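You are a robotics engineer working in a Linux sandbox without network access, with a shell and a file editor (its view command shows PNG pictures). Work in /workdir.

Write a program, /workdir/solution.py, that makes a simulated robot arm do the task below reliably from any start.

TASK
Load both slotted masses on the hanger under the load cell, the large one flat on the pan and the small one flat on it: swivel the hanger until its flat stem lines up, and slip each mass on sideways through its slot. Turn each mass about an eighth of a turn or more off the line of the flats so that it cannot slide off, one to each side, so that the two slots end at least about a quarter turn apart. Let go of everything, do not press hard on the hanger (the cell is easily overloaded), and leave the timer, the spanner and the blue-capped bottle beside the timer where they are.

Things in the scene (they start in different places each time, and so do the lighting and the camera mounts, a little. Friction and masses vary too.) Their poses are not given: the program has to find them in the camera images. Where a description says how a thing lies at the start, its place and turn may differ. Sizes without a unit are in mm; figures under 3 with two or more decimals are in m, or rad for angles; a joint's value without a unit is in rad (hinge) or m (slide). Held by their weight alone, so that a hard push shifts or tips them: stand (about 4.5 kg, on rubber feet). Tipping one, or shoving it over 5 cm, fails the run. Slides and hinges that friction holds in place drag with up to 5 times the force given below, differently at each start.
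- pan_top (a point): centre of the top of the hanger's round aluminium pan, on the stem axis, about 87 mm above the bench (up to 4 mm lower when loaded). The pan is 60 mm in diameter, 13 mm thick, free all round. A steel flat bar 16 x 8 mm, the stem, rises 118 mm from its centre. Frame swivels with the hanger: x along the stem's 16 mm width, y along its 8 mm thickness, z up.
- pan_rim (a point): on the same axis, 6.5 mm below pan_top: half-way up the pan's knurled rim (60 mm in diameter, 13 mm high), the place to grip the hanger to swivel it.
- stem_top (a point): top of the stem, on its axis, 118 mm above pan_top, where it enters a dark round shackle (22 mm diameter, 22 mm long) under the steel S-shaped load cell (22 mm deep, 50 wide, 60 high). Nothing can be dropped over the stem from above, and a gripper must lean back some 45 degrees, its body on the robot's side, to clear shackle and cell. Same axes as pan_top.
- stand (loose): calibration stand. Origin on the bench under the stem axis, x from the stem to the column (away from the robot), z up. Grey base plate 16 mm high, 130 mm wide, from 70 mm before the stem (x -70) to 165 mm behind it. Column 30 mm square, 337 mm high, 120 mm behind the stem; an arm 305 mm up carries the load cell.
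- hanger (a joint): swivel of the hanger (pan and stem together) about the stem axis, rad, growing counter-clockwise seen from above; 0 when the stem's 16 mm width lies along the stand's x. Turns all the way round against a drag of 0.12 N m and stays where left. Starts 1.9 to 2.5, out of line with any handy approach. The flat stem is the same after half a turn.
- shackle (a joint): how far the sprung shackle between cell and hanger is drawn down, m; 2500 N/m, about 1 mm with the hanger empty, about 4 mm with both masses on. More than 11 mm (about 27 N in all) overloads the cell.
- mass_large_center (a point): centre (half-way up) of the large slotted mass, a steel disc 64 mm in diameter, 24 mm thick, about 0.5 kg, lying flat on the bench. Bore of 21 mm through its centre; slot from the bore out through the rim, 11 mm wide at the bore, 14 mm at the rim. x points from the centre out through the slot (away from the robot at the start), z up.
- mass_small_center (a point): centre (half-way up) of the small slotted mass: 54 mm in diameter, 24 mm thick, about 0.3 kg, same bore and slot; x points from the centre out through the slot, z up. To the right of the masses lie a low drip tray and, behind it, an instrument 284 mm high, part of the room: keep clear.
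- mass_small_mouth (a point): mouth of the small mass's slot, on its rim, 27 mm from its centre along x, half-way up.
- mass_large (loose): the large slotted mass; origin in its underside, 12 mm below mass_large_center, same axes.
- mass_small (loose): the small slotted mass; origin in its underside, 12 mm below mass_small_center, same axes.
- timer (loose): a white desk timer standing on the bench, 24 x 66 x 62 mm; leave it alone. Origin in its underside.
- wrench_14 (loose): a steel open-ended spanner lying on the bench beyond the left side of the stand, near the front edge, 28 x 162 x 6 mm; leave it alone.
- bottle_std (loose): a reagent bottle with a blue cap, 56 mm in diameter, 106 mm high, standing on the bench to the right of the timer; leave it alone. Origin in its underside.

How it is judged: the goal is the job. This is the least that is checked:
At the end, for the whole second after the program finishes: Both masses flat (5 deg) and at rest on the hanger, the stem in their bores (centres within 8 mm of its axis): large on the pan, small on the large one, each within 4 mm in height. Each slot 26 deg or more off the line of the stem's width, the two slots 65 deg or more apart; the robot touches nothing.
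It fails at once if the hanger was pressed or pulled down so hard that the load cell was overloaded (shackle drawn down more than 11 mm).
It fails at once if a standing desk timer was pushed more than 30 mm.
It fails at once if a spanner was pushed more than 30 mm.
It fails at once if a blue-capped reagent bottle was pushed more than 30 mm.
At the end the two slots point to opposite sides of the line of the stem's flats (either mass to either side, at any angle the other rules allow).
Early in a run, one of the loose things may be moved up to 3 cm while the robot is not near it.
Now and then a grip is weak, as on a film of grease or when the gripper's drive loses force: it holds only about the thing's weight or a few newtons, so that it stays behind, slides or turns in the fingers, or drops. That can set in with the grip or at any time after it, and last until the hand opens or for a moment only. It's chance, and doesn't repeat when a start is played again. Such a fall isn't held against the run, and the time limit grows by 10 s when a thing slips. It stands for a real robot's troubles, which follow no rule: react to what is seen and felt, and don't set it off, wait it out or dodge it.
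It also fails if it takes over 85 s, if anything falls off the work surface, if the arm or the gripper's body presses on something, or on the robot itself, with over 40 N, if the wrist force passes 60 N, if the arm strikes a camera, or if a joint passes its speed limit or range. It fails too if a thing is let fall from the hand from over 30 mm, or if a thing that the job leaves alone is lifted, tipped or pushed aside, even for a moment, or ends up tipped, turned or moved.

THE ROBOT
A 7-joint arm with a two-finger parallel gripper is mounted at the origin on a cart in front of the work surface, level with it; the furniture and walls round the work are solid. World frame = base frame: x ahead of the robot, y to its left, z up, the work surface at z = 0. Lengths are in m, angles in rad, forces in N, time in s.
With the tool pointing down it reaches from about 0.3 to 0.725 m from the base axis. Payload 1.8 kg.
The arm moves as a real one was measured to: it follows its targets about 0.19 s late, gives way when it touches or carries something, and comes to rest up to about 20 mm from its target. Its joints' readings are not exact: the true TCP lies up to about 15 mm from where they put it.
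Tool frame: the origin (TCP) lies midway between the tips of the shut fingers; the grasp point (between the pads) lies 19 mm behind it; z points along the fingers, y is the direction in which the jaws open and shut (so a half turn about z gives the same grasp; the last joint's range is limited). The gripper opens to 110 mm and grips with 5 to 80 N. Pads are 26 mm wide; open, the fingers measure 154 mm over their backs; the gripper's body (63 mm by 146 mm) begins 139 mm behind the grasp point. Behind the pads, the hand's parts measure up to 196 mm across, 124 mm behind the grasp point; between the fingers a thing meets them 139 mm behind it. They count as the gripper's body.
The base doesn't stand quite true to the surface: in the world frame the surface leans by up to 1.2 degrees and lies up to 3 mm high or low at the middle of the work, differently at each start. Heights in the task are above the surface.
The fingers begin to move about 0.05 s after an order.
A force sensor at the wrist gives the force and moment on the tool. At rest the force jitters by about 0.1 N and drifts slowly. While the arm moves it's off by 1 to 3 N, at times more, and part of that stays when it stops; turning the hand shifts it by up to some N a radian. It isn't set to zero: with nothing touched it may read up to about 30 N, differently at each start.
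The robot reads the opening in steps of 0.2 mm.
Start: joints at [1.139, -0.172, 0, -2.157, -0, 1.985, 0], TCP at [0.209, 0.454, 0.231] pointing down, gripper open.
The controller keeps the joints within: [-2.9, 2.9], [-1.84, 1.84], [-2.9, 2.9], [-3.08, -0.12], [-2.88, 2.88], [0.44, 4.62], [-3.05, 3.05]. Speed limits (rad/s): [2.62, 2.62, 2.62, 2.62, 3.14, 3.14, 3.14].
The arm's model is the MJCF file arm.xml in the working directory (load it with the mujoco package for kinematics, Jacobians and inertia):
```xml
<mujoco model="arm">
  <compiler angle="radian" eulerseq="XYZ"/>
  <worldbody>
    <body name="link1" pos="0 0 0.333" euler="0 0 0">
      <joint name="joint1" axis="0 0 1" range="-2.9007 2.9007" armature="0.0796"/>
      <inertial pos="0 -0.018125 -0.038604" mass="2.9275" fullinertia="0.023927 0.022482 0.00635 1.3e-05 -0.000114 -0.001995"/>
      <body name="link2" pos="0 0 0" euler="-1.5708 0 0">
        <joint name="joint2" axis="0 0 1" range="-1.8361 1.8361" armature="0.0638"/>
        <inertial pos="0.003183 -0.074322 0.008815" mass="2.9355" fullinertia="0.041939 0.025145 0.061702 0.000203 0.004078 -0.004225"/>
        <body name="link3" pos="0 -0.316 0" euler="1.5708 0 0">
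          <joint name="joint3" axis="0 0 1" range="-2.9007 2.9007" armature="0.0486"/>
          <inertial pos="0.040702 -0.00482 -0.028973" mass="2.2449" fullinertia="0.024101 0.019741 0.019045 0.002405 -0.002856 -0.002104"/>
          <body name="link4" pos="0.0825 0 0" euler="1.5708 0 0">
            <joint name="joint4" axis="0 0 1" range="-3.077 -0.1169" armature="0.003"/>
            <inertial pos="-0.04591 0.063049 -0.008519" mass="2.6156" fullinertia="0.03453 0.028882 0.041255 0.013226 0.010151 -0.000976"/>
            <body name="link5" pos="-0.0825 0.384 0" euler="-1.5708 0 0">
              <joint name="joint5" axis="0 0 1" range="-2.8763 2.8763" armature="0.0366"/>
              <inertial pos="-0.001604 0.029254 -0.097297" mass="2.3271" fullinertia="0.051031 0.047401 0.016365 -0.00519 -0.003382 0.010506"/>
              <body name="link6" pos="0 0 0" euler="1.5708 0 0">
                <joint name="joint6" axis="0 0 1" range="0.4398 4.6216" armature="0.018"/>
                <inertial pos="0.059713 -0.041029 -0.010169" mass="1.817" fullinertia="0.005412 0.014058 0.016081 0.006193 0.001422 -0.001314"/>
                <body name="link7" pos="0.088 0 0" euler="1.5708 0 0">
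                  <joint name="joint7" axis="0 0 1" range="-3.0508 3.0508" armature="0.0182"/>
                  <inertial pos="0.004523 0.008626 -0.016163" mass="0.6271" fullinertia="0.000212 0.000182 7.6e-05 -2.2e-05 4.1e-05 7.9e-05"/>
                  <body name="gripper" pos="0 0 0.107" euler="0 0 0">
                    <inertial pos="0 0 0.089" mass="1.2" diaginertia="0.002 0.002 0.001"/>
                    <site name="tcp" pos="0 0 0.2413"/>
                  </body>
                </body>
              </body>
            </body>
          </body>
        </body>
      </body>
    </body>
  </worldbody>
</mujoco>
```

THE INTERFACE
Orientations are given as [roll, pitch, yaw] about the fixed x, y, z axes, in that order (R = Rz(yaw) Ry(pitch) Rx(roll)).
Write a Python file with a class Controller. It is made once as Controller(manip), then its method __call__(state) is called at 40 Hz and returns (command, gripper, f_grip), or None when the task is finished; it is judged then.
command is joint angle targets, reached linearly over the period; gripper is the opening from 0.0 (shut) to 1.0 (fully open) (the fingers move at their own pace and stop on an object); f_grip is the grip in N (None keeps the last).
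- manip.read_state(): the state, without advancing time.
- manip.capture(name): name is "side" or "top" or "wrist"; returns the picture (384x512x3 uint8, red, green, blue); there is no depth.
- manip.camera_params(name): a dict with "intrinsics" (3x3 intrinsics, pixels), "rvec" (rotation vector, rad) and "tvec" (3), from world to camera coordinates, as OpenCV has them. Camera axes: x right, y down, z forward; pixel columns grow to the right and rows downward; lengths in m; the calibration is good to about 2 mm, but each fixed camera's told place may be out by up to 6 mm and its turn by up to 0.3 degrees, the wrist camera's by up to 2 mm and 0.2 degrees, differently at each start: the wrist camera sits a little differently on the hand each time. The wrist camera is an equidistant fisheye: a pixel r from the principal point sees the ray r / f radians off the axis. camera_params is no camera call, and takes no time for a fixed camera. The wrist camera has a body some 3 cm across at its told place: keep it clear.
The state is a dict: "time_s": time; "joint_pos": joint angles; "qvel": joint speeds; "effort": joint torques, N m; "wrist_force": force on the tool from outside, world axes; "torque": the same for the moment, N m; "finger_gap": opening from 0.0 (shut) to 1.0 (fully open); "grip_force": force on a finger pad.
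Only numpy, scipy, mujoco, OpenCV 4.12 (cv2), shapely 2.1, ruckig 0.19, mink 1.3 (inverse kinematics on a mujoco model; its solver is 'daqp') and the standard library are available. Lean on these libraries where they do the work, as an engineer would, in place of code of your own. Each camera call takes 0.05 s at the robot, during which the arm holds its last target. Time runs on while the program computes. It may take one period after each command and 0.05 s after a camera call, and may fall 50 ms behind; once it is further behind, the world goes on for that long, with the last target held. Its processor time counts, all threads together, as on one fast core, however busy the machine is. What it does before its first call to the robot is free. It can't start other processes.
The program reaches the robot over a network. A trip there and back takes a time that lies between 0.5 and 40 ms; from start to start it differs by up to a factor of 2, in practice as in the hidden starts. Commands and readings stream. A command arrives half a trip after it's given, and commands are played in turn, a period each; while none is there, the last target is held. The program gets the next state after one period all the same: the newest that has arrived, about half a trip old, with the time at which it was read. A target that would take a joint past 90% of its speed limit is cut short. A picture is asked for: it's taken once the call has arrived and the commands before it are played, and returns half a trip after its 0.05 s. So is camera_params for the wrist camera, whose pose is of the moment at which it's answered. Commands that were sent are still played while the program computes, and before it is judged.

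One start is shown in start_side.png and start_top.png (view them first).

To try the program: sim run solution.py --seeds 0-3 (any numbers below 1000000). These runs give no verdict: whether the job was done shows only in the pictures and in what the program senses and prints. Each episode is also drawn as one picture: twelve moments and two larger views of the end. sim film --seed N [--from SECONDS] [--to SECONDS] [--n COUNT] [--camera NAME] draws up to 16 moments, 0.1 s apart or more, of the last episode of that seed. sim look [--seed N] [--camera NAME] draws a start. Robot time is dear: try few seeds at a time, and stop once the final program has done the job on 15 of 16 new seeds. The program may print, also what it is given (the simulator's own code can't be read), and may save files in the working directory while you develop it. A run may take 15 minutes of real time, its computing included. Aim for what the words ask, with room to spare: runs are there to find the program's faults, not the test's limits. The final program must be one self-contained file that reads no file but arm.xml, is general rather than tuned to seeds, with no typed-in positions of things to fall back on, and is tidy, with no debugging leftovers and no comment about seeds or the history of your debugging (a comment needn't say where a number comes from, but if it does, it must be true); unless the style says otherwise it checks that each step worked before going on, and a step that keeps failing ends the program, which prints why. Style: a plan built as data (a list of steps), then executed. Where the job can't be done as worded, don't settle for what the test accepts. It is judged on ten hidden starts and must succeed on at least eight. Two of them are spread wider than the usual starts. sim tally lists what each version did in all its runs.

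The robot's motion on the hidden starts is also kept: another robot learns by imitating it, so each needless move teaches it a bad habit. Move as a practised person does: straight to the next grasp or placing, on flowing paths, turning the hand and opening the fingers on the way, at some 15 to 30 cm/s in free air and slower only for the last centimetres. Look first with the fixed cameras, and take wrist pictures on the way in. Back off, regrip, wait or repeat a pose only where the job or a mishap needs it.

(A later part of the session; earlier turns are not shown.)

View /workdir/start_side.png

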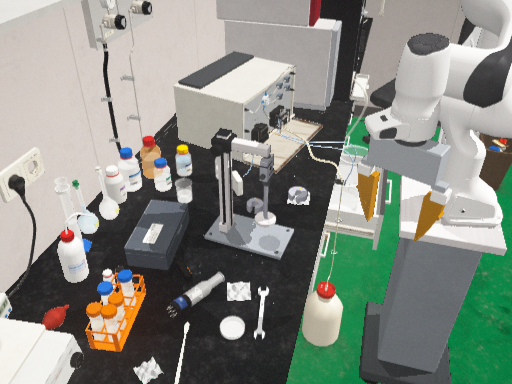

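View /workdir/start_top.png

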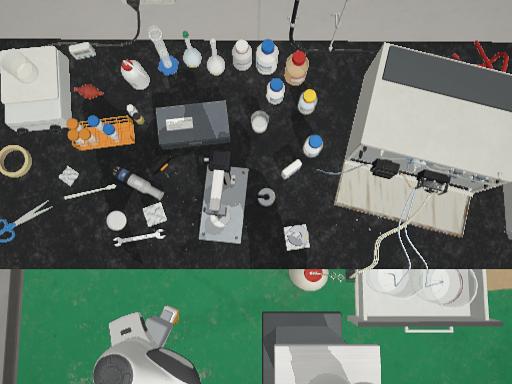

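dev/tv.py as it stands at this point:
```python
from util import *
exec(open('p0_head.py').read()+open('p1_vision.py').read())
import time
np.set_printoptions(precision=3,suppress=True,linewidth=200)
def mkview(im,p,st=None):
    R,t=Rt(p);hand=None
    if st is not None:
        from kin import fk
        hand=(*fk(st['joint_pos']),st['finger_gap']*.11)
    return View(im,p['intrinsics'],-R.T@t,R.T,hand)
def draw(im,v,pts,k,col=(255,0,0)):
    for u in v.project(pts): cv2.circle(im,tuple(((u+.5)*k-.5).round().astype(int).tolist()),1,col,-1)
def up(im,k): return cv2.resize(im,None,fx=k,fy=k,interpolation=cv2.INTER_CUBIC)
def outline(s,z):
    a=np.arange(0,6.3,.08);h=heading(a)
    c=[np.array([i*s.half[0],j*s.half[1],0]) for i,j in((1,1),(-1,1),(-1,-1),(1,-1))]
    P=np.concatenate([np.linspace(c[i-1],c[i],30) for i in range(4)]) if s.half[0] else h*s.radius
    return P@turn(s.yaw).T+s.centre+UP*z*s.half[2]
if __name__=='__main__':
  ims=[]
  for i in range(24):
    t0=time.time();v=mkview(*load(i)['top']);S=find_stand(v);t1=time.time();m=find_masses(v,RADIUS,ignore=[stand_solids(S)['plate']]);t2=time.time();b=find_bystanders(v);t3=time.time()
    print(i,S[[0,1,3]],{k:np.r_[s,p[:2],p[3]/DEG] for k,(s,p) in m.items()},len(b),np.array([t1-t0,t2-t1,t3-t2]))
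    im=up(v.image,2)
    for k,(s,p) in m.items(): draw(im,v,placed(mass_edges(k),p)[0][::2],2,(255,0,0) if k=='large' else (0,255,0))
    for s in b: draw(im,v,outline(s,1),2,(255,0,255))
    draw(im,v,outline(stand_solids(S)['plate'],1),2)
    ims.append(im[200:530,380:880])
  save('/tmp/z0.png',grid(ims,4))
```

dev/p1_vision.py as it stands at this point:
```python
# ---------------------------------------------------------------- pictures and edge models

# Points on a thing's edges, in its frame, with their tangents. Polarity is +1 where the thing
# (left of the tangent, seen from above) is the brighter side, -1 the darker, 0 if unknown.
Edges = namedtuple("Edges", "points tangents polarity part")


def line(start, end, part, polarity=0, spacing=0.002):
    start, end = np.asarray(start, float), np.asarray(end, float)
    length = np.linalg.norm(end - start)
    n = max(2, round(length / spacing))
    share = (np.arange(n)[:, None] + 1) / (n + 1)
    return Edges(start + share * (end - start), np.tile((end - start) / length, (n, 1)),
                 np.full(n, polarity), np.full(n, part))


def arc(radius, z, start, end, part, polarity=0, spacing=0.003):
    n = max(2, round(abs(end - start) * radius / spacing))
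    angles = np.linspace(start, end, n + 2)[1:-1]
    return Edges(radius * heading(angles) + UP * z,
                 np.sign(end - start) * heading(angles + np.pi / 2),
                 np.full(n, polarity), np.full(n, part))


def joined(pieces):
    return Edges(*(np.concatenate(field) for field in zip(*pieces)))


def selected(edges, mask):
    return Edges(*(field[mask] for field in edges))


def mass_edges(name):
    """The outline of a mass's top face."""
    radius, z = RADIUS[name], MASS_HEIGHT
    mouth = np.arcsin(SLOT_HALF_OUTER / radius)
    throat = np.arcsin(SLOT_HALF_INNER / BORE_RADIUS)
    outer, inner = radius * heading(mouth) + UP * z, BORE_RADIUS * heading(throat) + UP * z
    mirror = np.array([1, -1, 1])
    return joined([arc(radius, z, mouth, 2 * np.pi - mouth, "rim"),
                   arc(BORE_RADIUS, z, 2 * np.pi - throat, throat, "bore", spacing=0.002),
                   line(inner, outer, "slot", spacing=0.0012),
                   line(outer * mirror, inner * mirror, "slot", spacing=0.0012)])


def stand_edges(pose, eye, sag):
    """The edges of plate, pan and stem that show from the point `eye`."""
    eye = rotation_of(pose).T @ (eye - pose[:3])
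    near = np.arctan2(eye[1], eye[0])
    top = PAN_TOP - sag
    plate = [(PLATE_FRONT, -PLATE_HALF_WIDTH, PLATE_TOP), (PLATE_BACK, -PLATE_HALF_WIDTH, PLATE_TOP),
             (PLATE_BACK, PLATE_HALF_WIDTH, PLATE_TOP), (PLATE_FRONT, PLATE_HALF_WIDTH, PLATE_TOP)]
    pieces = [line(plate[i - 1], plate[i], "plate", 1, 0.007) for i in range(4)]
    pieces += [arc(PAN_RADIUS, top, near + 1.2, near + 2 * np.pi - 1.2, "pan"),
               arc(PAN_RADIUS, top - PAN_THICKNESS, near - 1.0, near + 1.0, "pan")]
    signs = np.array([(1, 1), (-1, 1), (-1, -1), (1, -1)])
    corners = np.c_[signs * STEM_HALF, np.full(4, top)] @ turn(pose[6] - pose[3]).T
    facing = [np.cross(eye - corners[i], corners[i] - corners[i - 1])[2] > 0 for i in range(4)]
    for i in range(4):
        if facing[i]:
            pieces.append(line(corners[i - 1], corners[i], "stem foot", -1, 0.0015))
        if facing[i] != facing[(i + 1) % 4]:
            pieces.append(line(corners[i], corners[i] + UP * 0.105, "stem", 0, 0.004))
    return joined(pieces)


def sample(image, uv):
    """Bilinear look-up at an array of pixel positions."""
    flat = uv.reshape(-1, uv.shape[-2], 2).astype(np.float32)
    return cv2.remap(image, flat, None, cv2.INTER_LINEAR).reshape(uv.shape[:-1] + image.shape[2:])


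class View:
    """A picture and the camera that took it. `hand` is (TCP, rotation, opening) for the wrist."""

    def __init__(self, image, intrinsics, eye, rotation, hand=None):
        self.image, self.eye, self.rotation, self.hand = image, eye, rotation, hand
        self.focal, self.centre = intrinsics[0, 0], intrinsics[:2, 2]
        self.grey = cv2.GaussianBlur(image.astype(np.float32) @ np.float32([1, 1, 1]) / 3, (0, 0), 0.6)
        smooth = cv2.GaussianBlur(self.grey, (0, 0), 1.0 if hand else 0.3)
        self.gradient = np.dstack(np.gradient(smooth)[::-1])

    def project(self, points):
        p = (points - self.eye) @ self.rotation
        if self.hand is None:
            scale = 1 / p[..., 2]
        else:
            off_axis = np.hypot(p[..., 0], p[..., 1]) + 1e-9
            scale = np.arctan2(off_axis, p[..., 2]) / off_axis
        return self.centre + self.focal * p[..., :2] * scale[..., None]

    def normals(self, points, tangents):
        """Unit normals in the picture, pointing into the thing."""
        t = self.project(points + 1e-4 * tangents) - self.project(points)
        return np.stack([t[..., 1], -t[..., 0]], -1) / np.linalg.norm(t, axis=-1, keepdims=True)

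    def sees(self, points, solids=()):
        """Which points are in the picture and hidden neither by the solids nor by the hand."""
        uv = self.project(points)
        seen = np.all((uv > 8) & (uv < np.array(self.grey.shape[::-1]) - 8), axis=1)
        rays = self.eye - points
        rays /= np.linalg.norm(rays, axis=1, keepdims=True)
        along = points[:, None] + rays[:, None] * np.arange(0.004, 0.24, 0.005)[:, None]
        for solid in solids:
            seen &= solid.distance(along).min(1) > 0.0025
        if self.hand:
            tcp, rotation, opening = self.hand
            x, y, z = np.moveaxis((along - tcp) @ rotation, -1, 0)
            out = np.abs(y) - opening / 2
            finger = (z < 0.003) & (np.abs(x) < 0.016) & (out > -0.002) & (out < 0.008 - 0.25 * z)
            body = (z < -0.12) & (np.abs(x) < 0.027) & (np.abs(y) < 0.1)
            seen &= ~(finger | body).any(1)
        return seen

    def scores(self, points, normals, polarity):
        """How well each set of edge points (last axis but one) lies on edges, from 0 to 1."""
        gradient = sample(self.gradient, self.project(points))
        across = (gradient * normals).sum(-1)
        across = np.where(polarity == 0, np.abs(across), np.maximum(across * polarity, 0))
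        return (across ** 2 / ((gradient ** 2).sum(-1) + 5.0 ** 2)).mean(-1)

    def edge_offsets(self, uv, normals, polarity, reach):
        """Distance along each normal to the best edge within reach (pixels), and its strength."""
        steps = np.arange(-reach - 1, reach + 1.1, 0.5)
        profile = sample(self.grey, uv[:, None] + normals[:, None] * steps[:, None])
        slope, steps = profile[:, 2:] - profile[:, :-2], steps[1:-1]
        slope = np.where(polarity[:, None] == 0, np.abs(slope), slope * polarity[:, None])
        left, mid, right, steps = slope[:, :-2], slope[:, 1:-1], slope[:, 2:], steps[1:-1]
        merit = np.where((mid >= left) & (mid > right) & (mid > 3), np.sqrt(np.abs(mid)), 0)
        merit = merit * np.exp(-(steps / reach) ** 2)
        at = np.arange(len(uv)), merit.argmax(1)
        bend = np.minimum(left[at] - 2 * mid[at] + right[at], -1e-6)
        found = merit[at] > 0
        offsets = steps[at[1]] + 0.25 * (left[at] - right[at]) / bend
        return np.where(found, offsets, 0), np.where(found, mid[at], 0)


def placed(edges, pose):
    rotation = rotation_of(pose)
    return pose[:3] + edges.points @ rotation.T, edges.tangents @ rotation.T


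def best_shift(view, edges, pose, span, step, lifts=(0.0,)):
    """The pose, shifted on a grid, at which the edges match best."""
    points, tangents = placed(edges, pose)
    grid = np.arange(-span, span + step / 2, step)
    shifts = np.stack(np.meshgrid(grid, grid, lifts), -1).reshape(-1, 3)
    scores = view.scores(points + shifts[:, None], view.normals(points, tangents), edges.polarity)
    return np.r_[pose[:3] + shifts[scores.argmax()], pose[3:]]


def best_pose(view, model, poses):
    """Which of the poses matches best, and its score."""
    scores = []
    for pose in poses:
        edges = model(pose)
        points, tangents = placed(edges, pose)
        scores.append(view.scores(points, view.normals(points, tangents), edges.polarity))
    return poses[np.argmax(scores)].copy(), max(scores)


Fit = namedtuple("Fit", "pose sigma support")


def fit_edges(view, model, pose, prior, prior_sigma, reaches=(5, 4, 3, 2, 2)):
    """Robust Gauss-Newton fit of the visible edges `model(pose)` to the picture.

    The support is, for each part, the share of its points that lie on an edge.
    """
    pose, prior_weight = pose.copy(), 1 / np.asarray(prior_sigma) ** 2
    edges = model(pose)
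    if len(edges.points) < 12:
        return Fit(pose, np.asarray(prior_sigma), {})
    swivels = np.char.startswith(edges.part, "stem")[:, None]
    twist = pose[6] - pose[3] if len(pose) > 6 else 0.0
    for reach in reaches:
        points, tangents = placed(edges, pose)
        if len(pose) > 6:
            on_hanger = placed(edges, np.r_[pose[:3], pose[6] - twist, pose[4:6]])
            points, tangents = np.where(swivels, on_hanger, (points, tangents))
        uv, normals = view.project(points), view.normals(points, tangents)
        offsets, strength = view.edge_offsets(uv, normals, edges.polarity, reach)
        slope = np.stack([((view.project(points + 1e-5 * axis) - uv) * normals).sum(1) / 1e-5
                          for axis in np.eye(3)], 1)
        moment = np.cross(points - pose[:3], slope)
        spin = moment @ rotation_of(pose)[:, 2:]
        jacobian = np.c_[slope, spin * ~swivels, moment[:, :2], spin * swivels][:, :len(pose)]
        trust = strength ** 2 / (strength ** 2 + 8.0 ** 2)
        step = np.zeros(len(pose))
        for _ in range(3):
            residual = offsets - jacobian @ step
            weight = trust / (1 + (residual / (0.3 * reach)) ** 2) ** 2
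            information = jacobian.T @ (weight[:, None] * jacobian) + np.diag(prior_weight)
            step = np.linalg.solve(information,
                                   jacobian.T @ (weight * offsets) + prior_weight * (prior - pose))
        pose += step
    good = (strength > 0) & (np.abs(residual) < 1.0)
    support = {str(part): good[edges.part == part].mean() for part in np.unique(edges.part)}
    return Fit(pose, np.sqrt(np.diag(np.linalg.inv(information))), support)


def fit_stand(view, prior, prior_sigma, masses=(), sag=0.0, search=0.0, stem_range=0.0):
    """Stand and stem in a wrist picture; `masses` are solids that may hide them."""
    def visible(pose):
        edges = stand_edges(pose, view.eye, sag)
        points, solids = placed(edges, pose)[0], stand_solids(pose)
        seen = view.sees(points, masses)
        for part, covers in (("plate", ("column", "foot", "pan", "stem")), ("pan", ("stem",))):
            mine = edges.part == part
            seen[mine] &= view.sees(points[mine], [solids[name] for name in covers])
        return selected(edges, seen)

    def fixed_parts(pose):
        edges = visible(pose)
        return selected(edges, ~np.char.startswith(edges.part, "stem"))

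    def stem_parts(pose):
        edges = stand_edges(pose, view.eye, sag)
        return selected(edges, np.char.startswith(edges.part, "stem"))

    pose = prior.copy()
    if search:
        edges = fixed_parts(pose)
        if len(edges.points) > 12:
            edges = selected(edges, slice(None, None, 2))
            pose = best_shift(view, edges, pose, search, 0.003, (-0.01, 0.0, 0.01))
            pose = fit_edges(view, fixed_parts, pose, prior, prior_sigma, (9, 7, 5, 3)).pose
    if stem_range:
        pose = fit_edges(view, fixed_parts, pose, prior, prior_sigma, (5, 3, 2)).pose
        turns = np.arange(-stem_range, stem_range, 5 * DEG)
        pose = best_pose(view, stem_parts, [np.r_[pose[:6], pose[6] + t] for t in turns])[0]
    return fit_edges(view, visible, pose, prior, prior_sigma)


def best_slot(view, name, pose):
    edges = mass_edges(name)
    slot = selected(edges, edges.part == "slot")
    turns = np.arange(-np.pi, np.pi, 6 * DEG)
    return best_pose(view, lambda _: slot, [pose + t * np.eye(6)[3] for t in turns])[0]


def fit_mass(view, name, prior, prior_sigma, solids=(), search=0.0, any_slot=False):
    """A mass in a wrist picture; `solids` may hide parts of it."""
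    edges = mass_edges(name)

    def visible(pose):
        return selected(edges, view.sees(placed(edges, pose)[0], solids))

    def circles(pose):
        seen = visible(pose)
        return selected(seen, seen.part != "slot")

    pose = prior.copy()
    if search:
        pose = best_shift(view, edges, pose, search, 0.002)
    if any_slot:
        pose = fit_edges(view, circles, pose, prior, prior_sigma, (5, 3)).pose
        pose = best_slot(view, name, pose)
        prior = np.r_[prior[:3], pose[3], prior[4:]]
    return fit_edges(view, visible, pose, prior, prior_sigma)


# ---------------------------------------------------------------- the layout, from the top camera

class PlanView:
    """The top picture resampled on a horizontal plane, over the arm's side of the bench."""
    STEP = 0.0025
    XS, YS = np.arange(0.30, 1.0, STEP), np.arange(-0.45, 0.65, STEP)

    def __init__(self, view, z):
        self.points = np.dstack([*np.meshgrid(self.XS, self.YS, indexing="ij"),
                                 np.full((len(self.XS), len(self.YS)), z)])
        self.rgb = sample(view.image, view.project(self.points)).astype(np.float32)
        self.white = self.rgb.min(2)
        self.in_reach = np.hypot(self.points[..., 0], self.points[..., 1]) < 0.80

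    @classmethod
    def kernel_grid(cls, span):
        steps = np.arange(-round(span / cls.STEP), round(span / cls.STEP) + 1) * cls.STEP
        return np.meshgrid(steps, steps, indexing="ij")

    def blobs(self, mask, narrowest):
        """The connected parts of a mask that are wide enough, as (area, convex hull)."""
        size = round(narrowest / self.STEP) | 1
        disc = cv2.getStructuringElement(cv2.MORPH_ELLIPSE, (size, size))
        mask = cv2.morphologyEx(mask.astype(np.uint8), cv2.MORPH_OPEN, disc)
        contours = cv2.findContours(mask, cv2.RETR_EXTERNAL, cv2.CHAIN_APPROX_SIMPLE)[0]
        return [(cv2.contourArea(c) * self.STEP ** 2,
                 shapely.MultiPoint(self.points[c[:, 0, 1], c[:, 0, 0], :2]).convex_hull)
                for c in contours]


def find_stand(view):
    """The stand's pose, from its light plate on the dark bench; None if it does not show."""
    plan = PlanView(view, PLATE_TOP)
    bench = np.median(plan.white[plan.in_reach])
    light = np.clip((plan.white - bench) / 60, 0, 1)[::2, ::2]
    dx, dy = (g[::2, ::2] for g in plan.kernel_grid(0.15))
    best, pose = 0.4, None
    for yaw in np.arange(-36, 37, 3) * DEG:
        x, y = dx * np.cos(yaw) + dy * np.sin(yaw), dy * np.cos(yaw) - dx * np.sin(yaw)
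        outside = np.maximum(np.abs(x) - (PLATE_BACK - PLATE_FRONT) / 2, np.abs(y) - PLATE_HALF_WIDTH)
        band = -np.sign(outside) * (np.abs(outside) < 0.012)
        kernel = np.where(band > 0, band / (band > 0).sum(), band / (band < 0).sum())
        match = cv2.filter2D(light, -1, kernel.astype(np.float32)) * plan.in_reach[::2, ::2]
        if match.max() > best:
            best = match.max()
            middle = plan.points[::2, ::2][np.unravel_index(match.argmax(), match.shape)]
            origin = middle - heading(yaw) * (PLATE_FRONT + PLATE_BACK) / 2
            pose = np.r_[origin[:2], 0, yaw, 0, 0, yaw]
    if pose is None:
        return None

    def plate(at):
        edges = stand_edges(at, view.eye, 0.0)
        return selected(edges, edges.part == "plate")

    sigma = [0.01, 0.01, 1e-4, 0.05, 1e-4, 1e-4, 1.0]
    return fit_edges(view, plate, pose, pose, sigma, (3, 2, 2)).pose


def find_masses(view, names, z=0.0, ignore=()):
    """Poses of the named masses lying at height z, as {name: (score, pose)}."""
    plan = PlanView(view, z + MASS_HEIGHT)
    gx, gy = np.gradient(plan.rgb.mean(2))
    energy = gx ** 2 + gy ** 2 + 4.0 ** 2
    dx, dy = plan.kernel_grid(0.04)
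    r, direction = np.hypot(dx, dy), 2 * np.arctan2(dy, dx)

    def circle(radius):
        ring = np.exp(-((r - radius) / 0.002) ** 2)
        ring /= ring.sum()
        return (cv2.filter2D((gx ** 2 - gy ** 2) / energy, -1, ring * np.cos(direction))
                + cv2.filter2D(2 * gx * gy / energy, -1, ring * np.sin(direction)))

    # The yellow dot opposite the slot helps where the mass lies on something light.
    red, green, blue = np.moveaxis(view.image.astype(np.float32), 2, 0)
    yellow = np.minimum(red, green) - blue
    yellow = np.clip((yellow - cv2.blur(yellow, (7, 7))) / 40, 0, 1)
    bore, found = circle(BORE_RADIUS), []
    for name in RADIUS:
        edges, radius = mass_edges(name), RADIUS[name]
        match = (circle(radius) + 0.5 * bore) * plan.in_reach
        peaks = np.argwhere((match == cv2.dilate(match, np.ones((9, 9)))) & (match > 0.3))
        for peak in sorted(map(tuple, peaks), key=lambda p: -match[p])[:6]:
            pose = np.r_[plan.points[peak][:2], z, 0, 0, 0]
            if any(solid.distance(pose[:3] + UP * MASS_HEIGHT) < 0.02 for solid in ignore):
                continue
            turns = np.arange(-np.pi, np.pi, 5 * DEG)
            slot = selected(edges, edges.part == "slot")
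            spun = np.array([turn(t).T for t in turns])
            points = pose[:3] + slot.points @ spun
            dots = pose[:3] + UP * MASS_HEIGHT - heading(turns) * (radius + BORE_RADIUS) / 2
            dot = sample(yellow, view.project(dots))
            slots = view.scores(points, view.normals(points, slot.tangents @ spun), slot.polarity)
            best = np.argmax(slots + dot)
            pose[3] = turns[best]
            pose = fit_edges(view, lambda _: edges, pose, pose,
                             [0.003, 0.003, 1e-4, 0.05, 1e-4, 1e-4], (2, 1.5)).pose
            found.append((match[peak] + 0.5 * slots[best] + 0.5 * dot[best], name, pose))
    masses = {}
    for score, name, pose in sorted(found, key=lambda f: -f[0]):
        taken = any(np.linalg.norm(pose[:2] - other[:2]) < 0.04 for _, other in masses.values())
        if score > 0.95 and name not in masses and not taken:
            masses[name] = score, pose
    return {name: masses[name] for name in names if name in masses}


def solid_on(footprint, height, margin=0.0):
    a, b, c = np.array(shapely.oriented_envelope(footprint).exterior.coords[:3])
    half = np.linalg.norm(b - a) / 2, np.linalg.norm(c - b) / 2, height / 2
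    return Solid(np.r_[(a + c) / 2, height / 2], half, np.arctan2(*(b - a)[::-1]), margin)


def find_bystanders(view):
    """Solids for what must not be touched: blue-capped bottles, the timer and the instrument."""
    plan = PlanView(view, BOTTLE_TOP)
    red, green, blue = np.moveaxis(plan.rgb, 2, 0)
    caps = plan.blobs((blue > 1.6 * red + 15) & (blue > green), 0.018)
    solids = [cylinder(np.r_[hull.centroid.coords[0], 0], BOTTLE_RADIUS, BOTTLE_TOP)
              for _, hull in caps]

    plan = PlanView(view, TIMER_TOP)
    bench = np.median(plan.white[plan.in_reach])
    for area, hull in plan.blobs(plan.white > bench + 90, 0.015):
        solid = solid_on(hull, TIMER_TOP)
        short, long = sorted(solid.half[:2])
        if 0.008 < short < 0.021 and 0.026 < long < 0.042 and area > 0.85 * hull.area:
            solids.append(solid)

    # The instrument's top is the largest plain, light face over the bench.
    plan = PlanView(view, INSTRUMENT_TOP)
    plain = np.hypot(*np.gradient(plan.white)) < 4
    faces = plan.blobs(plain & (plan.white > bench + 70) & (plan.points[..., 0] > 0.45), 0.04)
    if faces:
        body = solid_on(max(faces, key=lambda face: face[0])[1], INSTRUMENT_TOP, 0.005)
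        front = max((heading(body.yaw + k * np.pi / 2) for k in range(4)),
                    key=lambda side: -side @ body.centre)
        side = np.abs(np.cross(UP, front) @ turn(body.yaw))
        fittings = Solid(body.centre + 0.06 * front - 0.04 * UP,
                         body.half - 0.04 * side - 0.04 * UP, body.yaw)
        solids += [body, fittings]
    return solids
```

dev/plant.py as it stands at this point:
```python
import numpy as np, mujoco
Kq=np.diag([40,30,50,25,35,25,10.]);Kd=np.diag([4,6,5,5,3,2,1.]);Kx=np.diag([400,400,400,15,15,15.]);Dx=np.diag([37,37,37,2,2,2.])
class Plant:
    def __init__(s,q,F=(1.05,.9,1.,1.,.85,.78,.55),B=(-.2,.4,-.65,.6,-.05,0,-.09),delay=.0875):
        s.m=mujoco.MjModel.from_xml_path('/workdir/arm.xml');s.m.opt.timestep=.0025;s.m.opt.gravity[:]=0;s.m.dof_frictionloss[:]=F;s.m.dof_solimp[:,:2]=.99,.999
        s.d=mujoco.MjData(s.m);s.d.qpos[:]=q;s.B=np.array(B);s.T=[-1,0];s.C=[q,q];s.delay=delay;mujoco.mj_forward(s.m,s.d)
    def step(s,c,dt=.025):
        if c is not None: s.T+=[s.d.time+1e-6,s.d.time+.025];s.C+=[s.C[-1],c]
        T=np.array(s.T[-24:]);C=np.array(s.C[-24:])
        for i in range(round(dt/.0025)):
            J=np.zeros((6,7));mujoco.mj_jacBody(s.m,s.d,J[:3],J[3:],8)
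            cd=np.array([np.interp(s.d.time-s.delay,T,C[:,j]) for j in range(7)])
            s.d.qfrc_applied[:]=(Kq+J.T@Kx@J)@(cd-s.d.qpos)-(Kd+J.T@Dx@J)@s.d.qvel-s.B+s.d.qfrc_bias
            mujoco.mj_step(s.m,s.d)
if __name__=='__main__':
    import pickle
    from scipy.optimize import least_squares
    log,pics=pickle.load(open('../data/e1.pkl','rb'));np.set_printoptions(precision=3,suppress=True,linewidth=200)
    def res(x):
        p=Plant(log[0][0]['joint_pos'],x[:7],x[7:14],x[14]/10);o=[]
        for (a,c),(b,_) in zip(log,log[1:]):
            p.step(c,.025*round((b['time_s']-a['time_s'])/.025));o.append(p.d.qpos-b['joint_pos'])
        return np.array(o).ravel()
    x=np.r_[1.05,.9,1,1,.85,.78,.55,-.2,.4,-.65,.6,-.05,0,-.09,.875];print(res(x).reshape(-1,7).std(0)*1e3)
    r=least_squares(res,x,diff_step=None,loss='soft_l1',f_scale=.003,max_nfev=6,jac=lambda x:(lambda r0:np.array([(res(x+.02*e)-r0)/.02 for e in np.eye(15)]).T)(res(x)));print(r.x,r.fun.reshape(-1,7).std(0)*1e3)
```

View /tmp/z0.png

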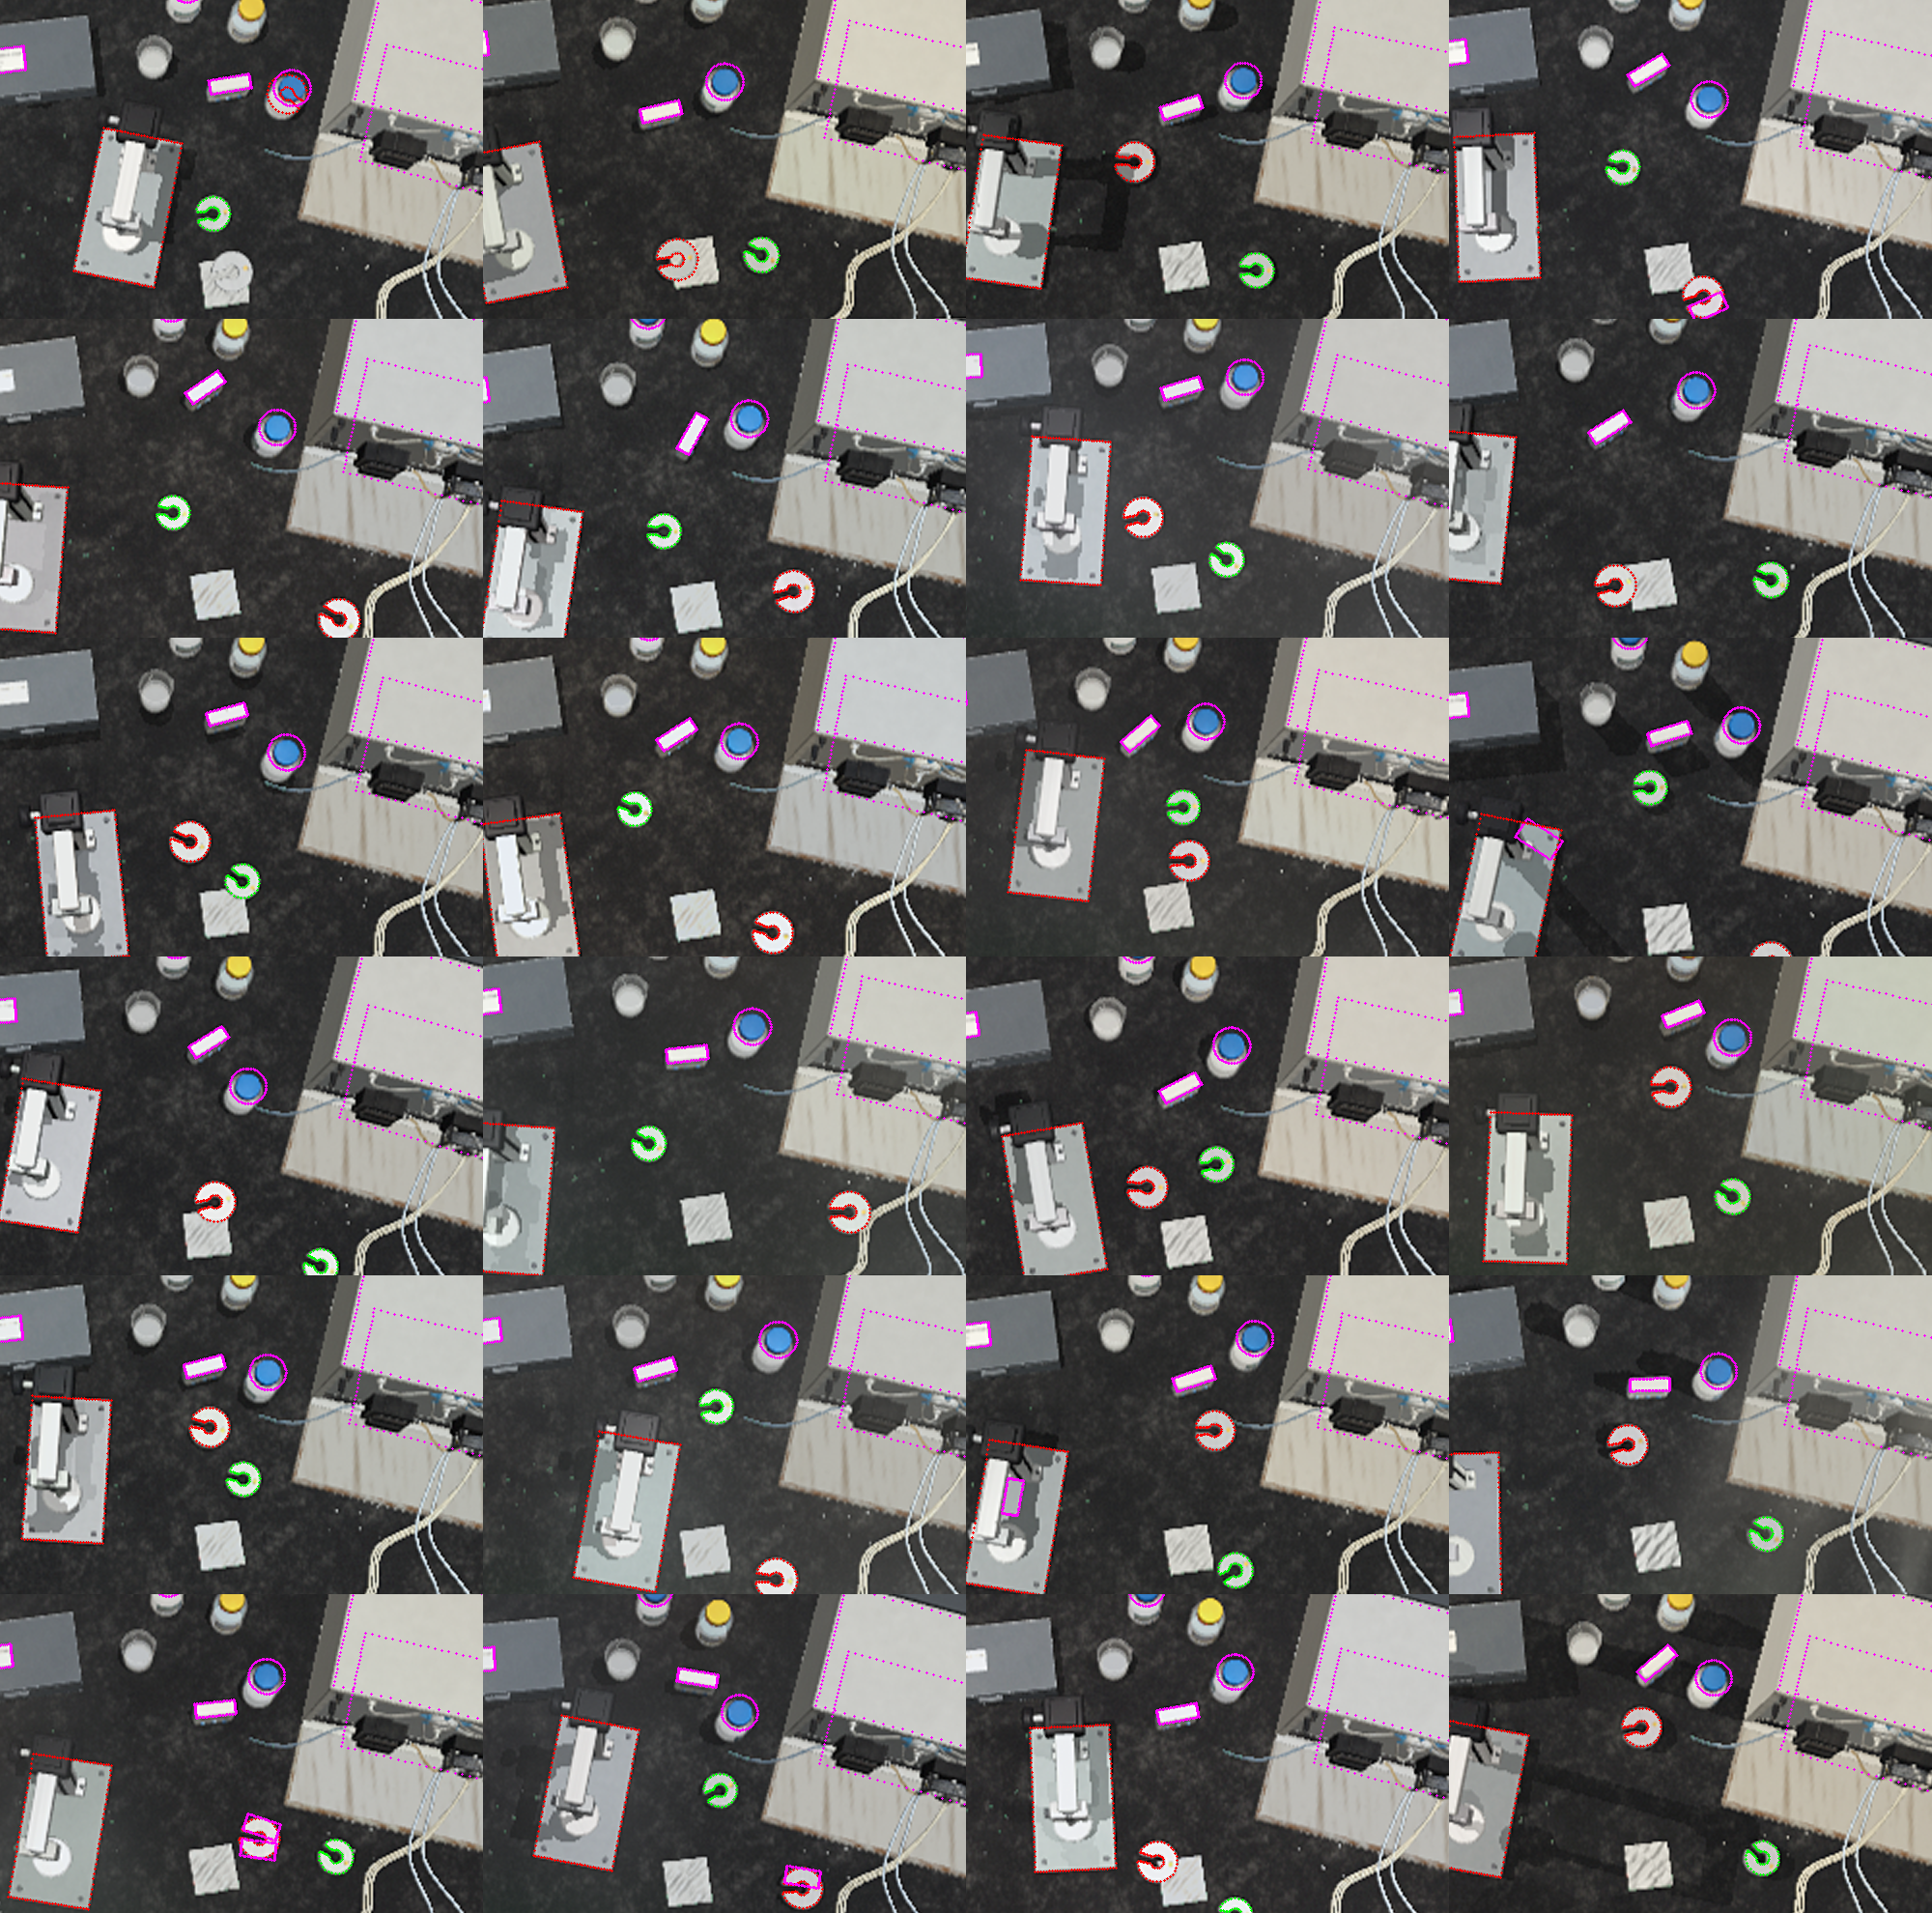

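```bash
cd /workdir/dev; python - <<'E'
s=open('p1_vision.py').read()
s=s.replace("""        match = (circle(radius) + 0.5 * bore) * plan.in_reach
""","""        face = ((r > BORE_RADIUS) & (r < radius)).astype(np.float32)
        steel = cv2.filter2D(grey, -1, face / face.sum()) > 0.7
        match = (circle(radius) + 0.5 * bore) * steel * plan.in_reach
""").replace("""    bore, found = circle""","""    grey = (plan.white > 0.7 * plan.rgb.max(2)) & (plan.white > np.median(plan.white[plan.in_reach]) + 15)
    grey = grey.astype(np.float32)
    bore, found = circle""").replace("(match > 0.3))","(match > 0.2))").replace("[:6]:\n            pose = np.r_[plan","[:8]:\n            pose = np.r_[plan")
s=s.replace("def find_bystanders(view):","def find_bystanders(view, ignore):").replace("""        if 0.008 < short < 0.021 and 0.026 < long < 0.042 and area > 0.85 * hull.area:
""","""        apart = all(other.distance(solid.centre * (1, 1, 0)) > 0.01 for other in ignore)
        if 0.008 < short < 0.021 and 0.026 < long < 0.042 and apart:
""").replace("for area, hull in plan.blobs(plan.white","for _, hull in plan.blobs(plan.white")
open('p1_vision.py','w').write(s)
s=open('tv.py').read().replace("find_bystanders(v)","find_bystanders(v,[stand_solids(S)['plate']]+[mass_solid(k,p) for k,(s,p) in m.items()])");open('tv.py','w').write(s)
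E
python tv.py | head -4
cat > tv2.py <<'E'
from tv import *
exec(open('p1_vision.py').read().replace("    masses = {}\n","    masses = {};print([(round(f[0],2),f[1],f[2][:2]) for f in sorted(found,key=lambda f:-f[0])[:7]])\n"))
for i in (0,1,7):
    v=mkview(*load(i)['top']);find_masses(v,RADIUS,ignore=[stand_solids(find_stand(v))['plate']])
log,pics=pickle.load(open('../data/e1.pkl','rb'))
ims=[]
S=np.array([.551+.02,.253-.02,0,-.198,0,0,-.198+2.2])
for k in (0,3,4,5):
    v=mkview(pics[k][0],pics[k][1],pics[k][3]);t=time.time()
    f=fit_stand(v,S,[.03,.03,.01,.1,.02,.02,.4],search=.045,stem_range=.6);print(time.time()-t,f.pose[:3]*1e3,f.pose[3:]/DEG,f.sigma[:3]*1e3,f.sigma[3:]/DEG,f.support)
    t=time.time();f=fit_stand(v,f.pose,[.03,.03,.01,.1,.02,.02,.4]);print('   ',time.time()-t,f.pose[:3]*1e3,f.pose[3:]/DEG)
    im=up(v.image,3);P=placed(stand_edges(f.pose,v.eye,0),f.pose)[0];draw(im,v,P[v.sees(P)],3);ims.append(im[150:950,400:1200])
for k in (8,9):
    v=mkview(pics[k][0],pics[k][1],pics[k][3]);im=up(v.image,3)
    for n,p in (('large',[.515,.06,0,1.5,0,0]),('small',[.585,.11,0,1.75,0,0])):
        t=time.time();f=fit_mass(v,n,np.array(p),[.03,.03,.01,.2,.02,.02],search=.04,any_slot=True);print(time.time()-t,f.pose[:3]*1e3,f.pose[3:]/DEG,f.sigma[:3]*1e3,f.sigma[3:]/DEG,f.support)
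        P=placed(mass_edges(n),f.pose)[0];draw(im,v,P[v.sees(P)],3)
    ims.append(im[150:950,400:1200])
save('/tmp/z0.png',grid(ims,3))
E
python tv2.py
```

View /tmp/z0.png

```text
0 [ 0.551  0.253 -0.198] {'large': array([  1.251,   0.495,   0.079, 100.191]), 'small': array([  2.049,   0.585,   0.11 , 100.355])} 9 [0.083 0.11  0.065]
1 [0.494 0.375 0.177] {'large': array([ 1.723,  0.475,  0.125, 99.3  ]), 'small': array([ 2.15 ,  0.48 , -0.007, 60.075])} 10 [0.08  0.11  0.066]
2 [ 0.531  0.375 -0.165] {'large': array([ 2.132,  0.65 ,  0.166, 84.013]), 'small': array([ 1.846,  0.47 , -0.021, 89.318])} 8 [0.079 0.104 0.066]
3 [0.529 0.36  0.038] {'large': array([  2.124,   0.428,   0.035, 109.814]), 'small': array([ 2.153,  0.637,  0.158, 74.883])} 9 [0.08  0.116 0.069]
[(np.float64(2.05), 'small', array([0.585, 0.11 ])), (np.float64(1.56), 'large', array([0.585, 0.11 ])), (np.float64(1.25), 'small', array([0.495, 0.077])), (np.float64(1.25), 'large', array([0.495, 0.079])), (np.float64(1.14), 'small', array([ 0.764, -0.003])), (np.float64(0.91), 'small', array([ 0.735, -0.117])), (np.float64(0.83), 'small', array([ 0.352, -0.432]))]
[(np.float64(2.15), 'small', array([ 0.48 , -0.007])), (np.float64(1.72), 'large', array([0.475, 0.125])), (np.float64(1.66), 'large', array([ 0.481, -0.005])), (np.float64(1.46), 'small', array([0.475, 0.124])), (np.float64(1.12), 'small', array([0.736, 0.055])), (np.float64(0.8), 'small', array([ 0.728, -0.108])), (np.float64(0.78), 'small', array([ 0.724, -0.124]))]
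[(np.float64(2.09), 'small', array([ 0.482, -0.096])), (np.float64(1.86), 'large', array([0.476, 0.148])), (np.float64(1.68), 'small', array([0.476, 0.148])), (np.float64(1.6), 'large', array([ 0.481, -0.095])), (np.float64(1.11), 'small', array([0.764, 0.026])), (np.float64(0.78), 'large', array([ 0.698, -0.266])), (np.float64(0.75), 'small', array([ 0.733, -0.115]))]
0.04056525230407715 [550.74  242.936  -0.382] [-11.33   -0.928   0.066 122.531] [0.207 0.5   0.618] [0.285 0.247 0.092 1.792] {'pan': np.float64(0.98), 'plate': np.float64(0.8709677419354839), 'stem': np.float64(0.7692307692307693), 'stem foot': np.float64(0.9375)}
    0.004742145538330078 [550.731 242.785  -0.38 ] [-11.316  -1.055   0.078 122.727]
0.032975196838378906 [551.014 243.482   0.491] [-11.439  -0.921   0.016 121.956] [0.195 0.477 0.589] [0.311 0.248 0.083 1.479] {'pan': np.float64(0.96), 'plate': np.float64(1.0), 'stem': np.float64(0.8461538461538461), 'stem foot': np.float64(1.0)}
    0.0045623779296875 [550.977 243.454   0.464] [-11.38   -0.984   0.028 122.263]
0.038739919662475586 [549.763 244.449   1.587] [-11.265  -0.558   0.426 113.308] [0.286 0.428 0.634] [0.241 0.195 0.125 3.203] {'pan': np.float64(0.94), 'plate': np.float64(0.7962962962962963), 'stem': np.float64(0.8846153846153846), 'stem foot': np.float64(0.75)}
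    0.005028486251831055 [549.727 244.403   1.606] [-11.24   -0.626   0.476 113.206]
0.03889179229736328 [548.115 244.998   7.193] [-11.421   0.043  -0.057 120.827] [0.644 0.346 0.742] [0.204 0.153 0.202 2.107] {'pan': np.float64(0.58), 'plate': np.float64(1.0), 'stem': np.float64(0.9615384615384616), 'stem foot': np.float64(0.0625)}
    0.0046083927154541016 [548.219 245.047   7.082] [-11.437   0.051  -0.07  120.907]
0.03231024742126465 [499.11   83.997  -1.938] [105.782  -0.052   0.272] [0.837 1.403 2.339] [1.007 0.908 0.931] {'bore': np.float64(0.7407407407407407), 'rim': np.float64(0.9354838709677419), 'slot': np.float64(0.8421052631578947)}
0.02485489845275879 [581.396  98.574  -1.062] [95.884 -0.266  0.288] [1.494 1.625 2.572] [1.342 0.895 0.892] {'bore': np.float64(1.0), 'rim': np.float64(1.0), 'slot': np.float64(0.9285714285714286)}
0.03024005889892578 [499.831  85.192  -1.685] [105.811   0.02    0.398] [0.66  1.067 1.684] [0.891 0.876 0.874] {'bore': np.float64(0.7777777777777778), 'rim': np.float64(0.8870967741935484), 'slot': np.float64(0.8157894736842105)}
0.025664091110229492 [582.179  99.844  -0.798] [95.513 -0.295  0.262] [1.31  1.279 1.955] [1.208 0.828 0.831] {'bore': np.float64(1.0), 'rim': np.float64(1.0), 'slot': np.float64(0.9285714285714286)}
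```

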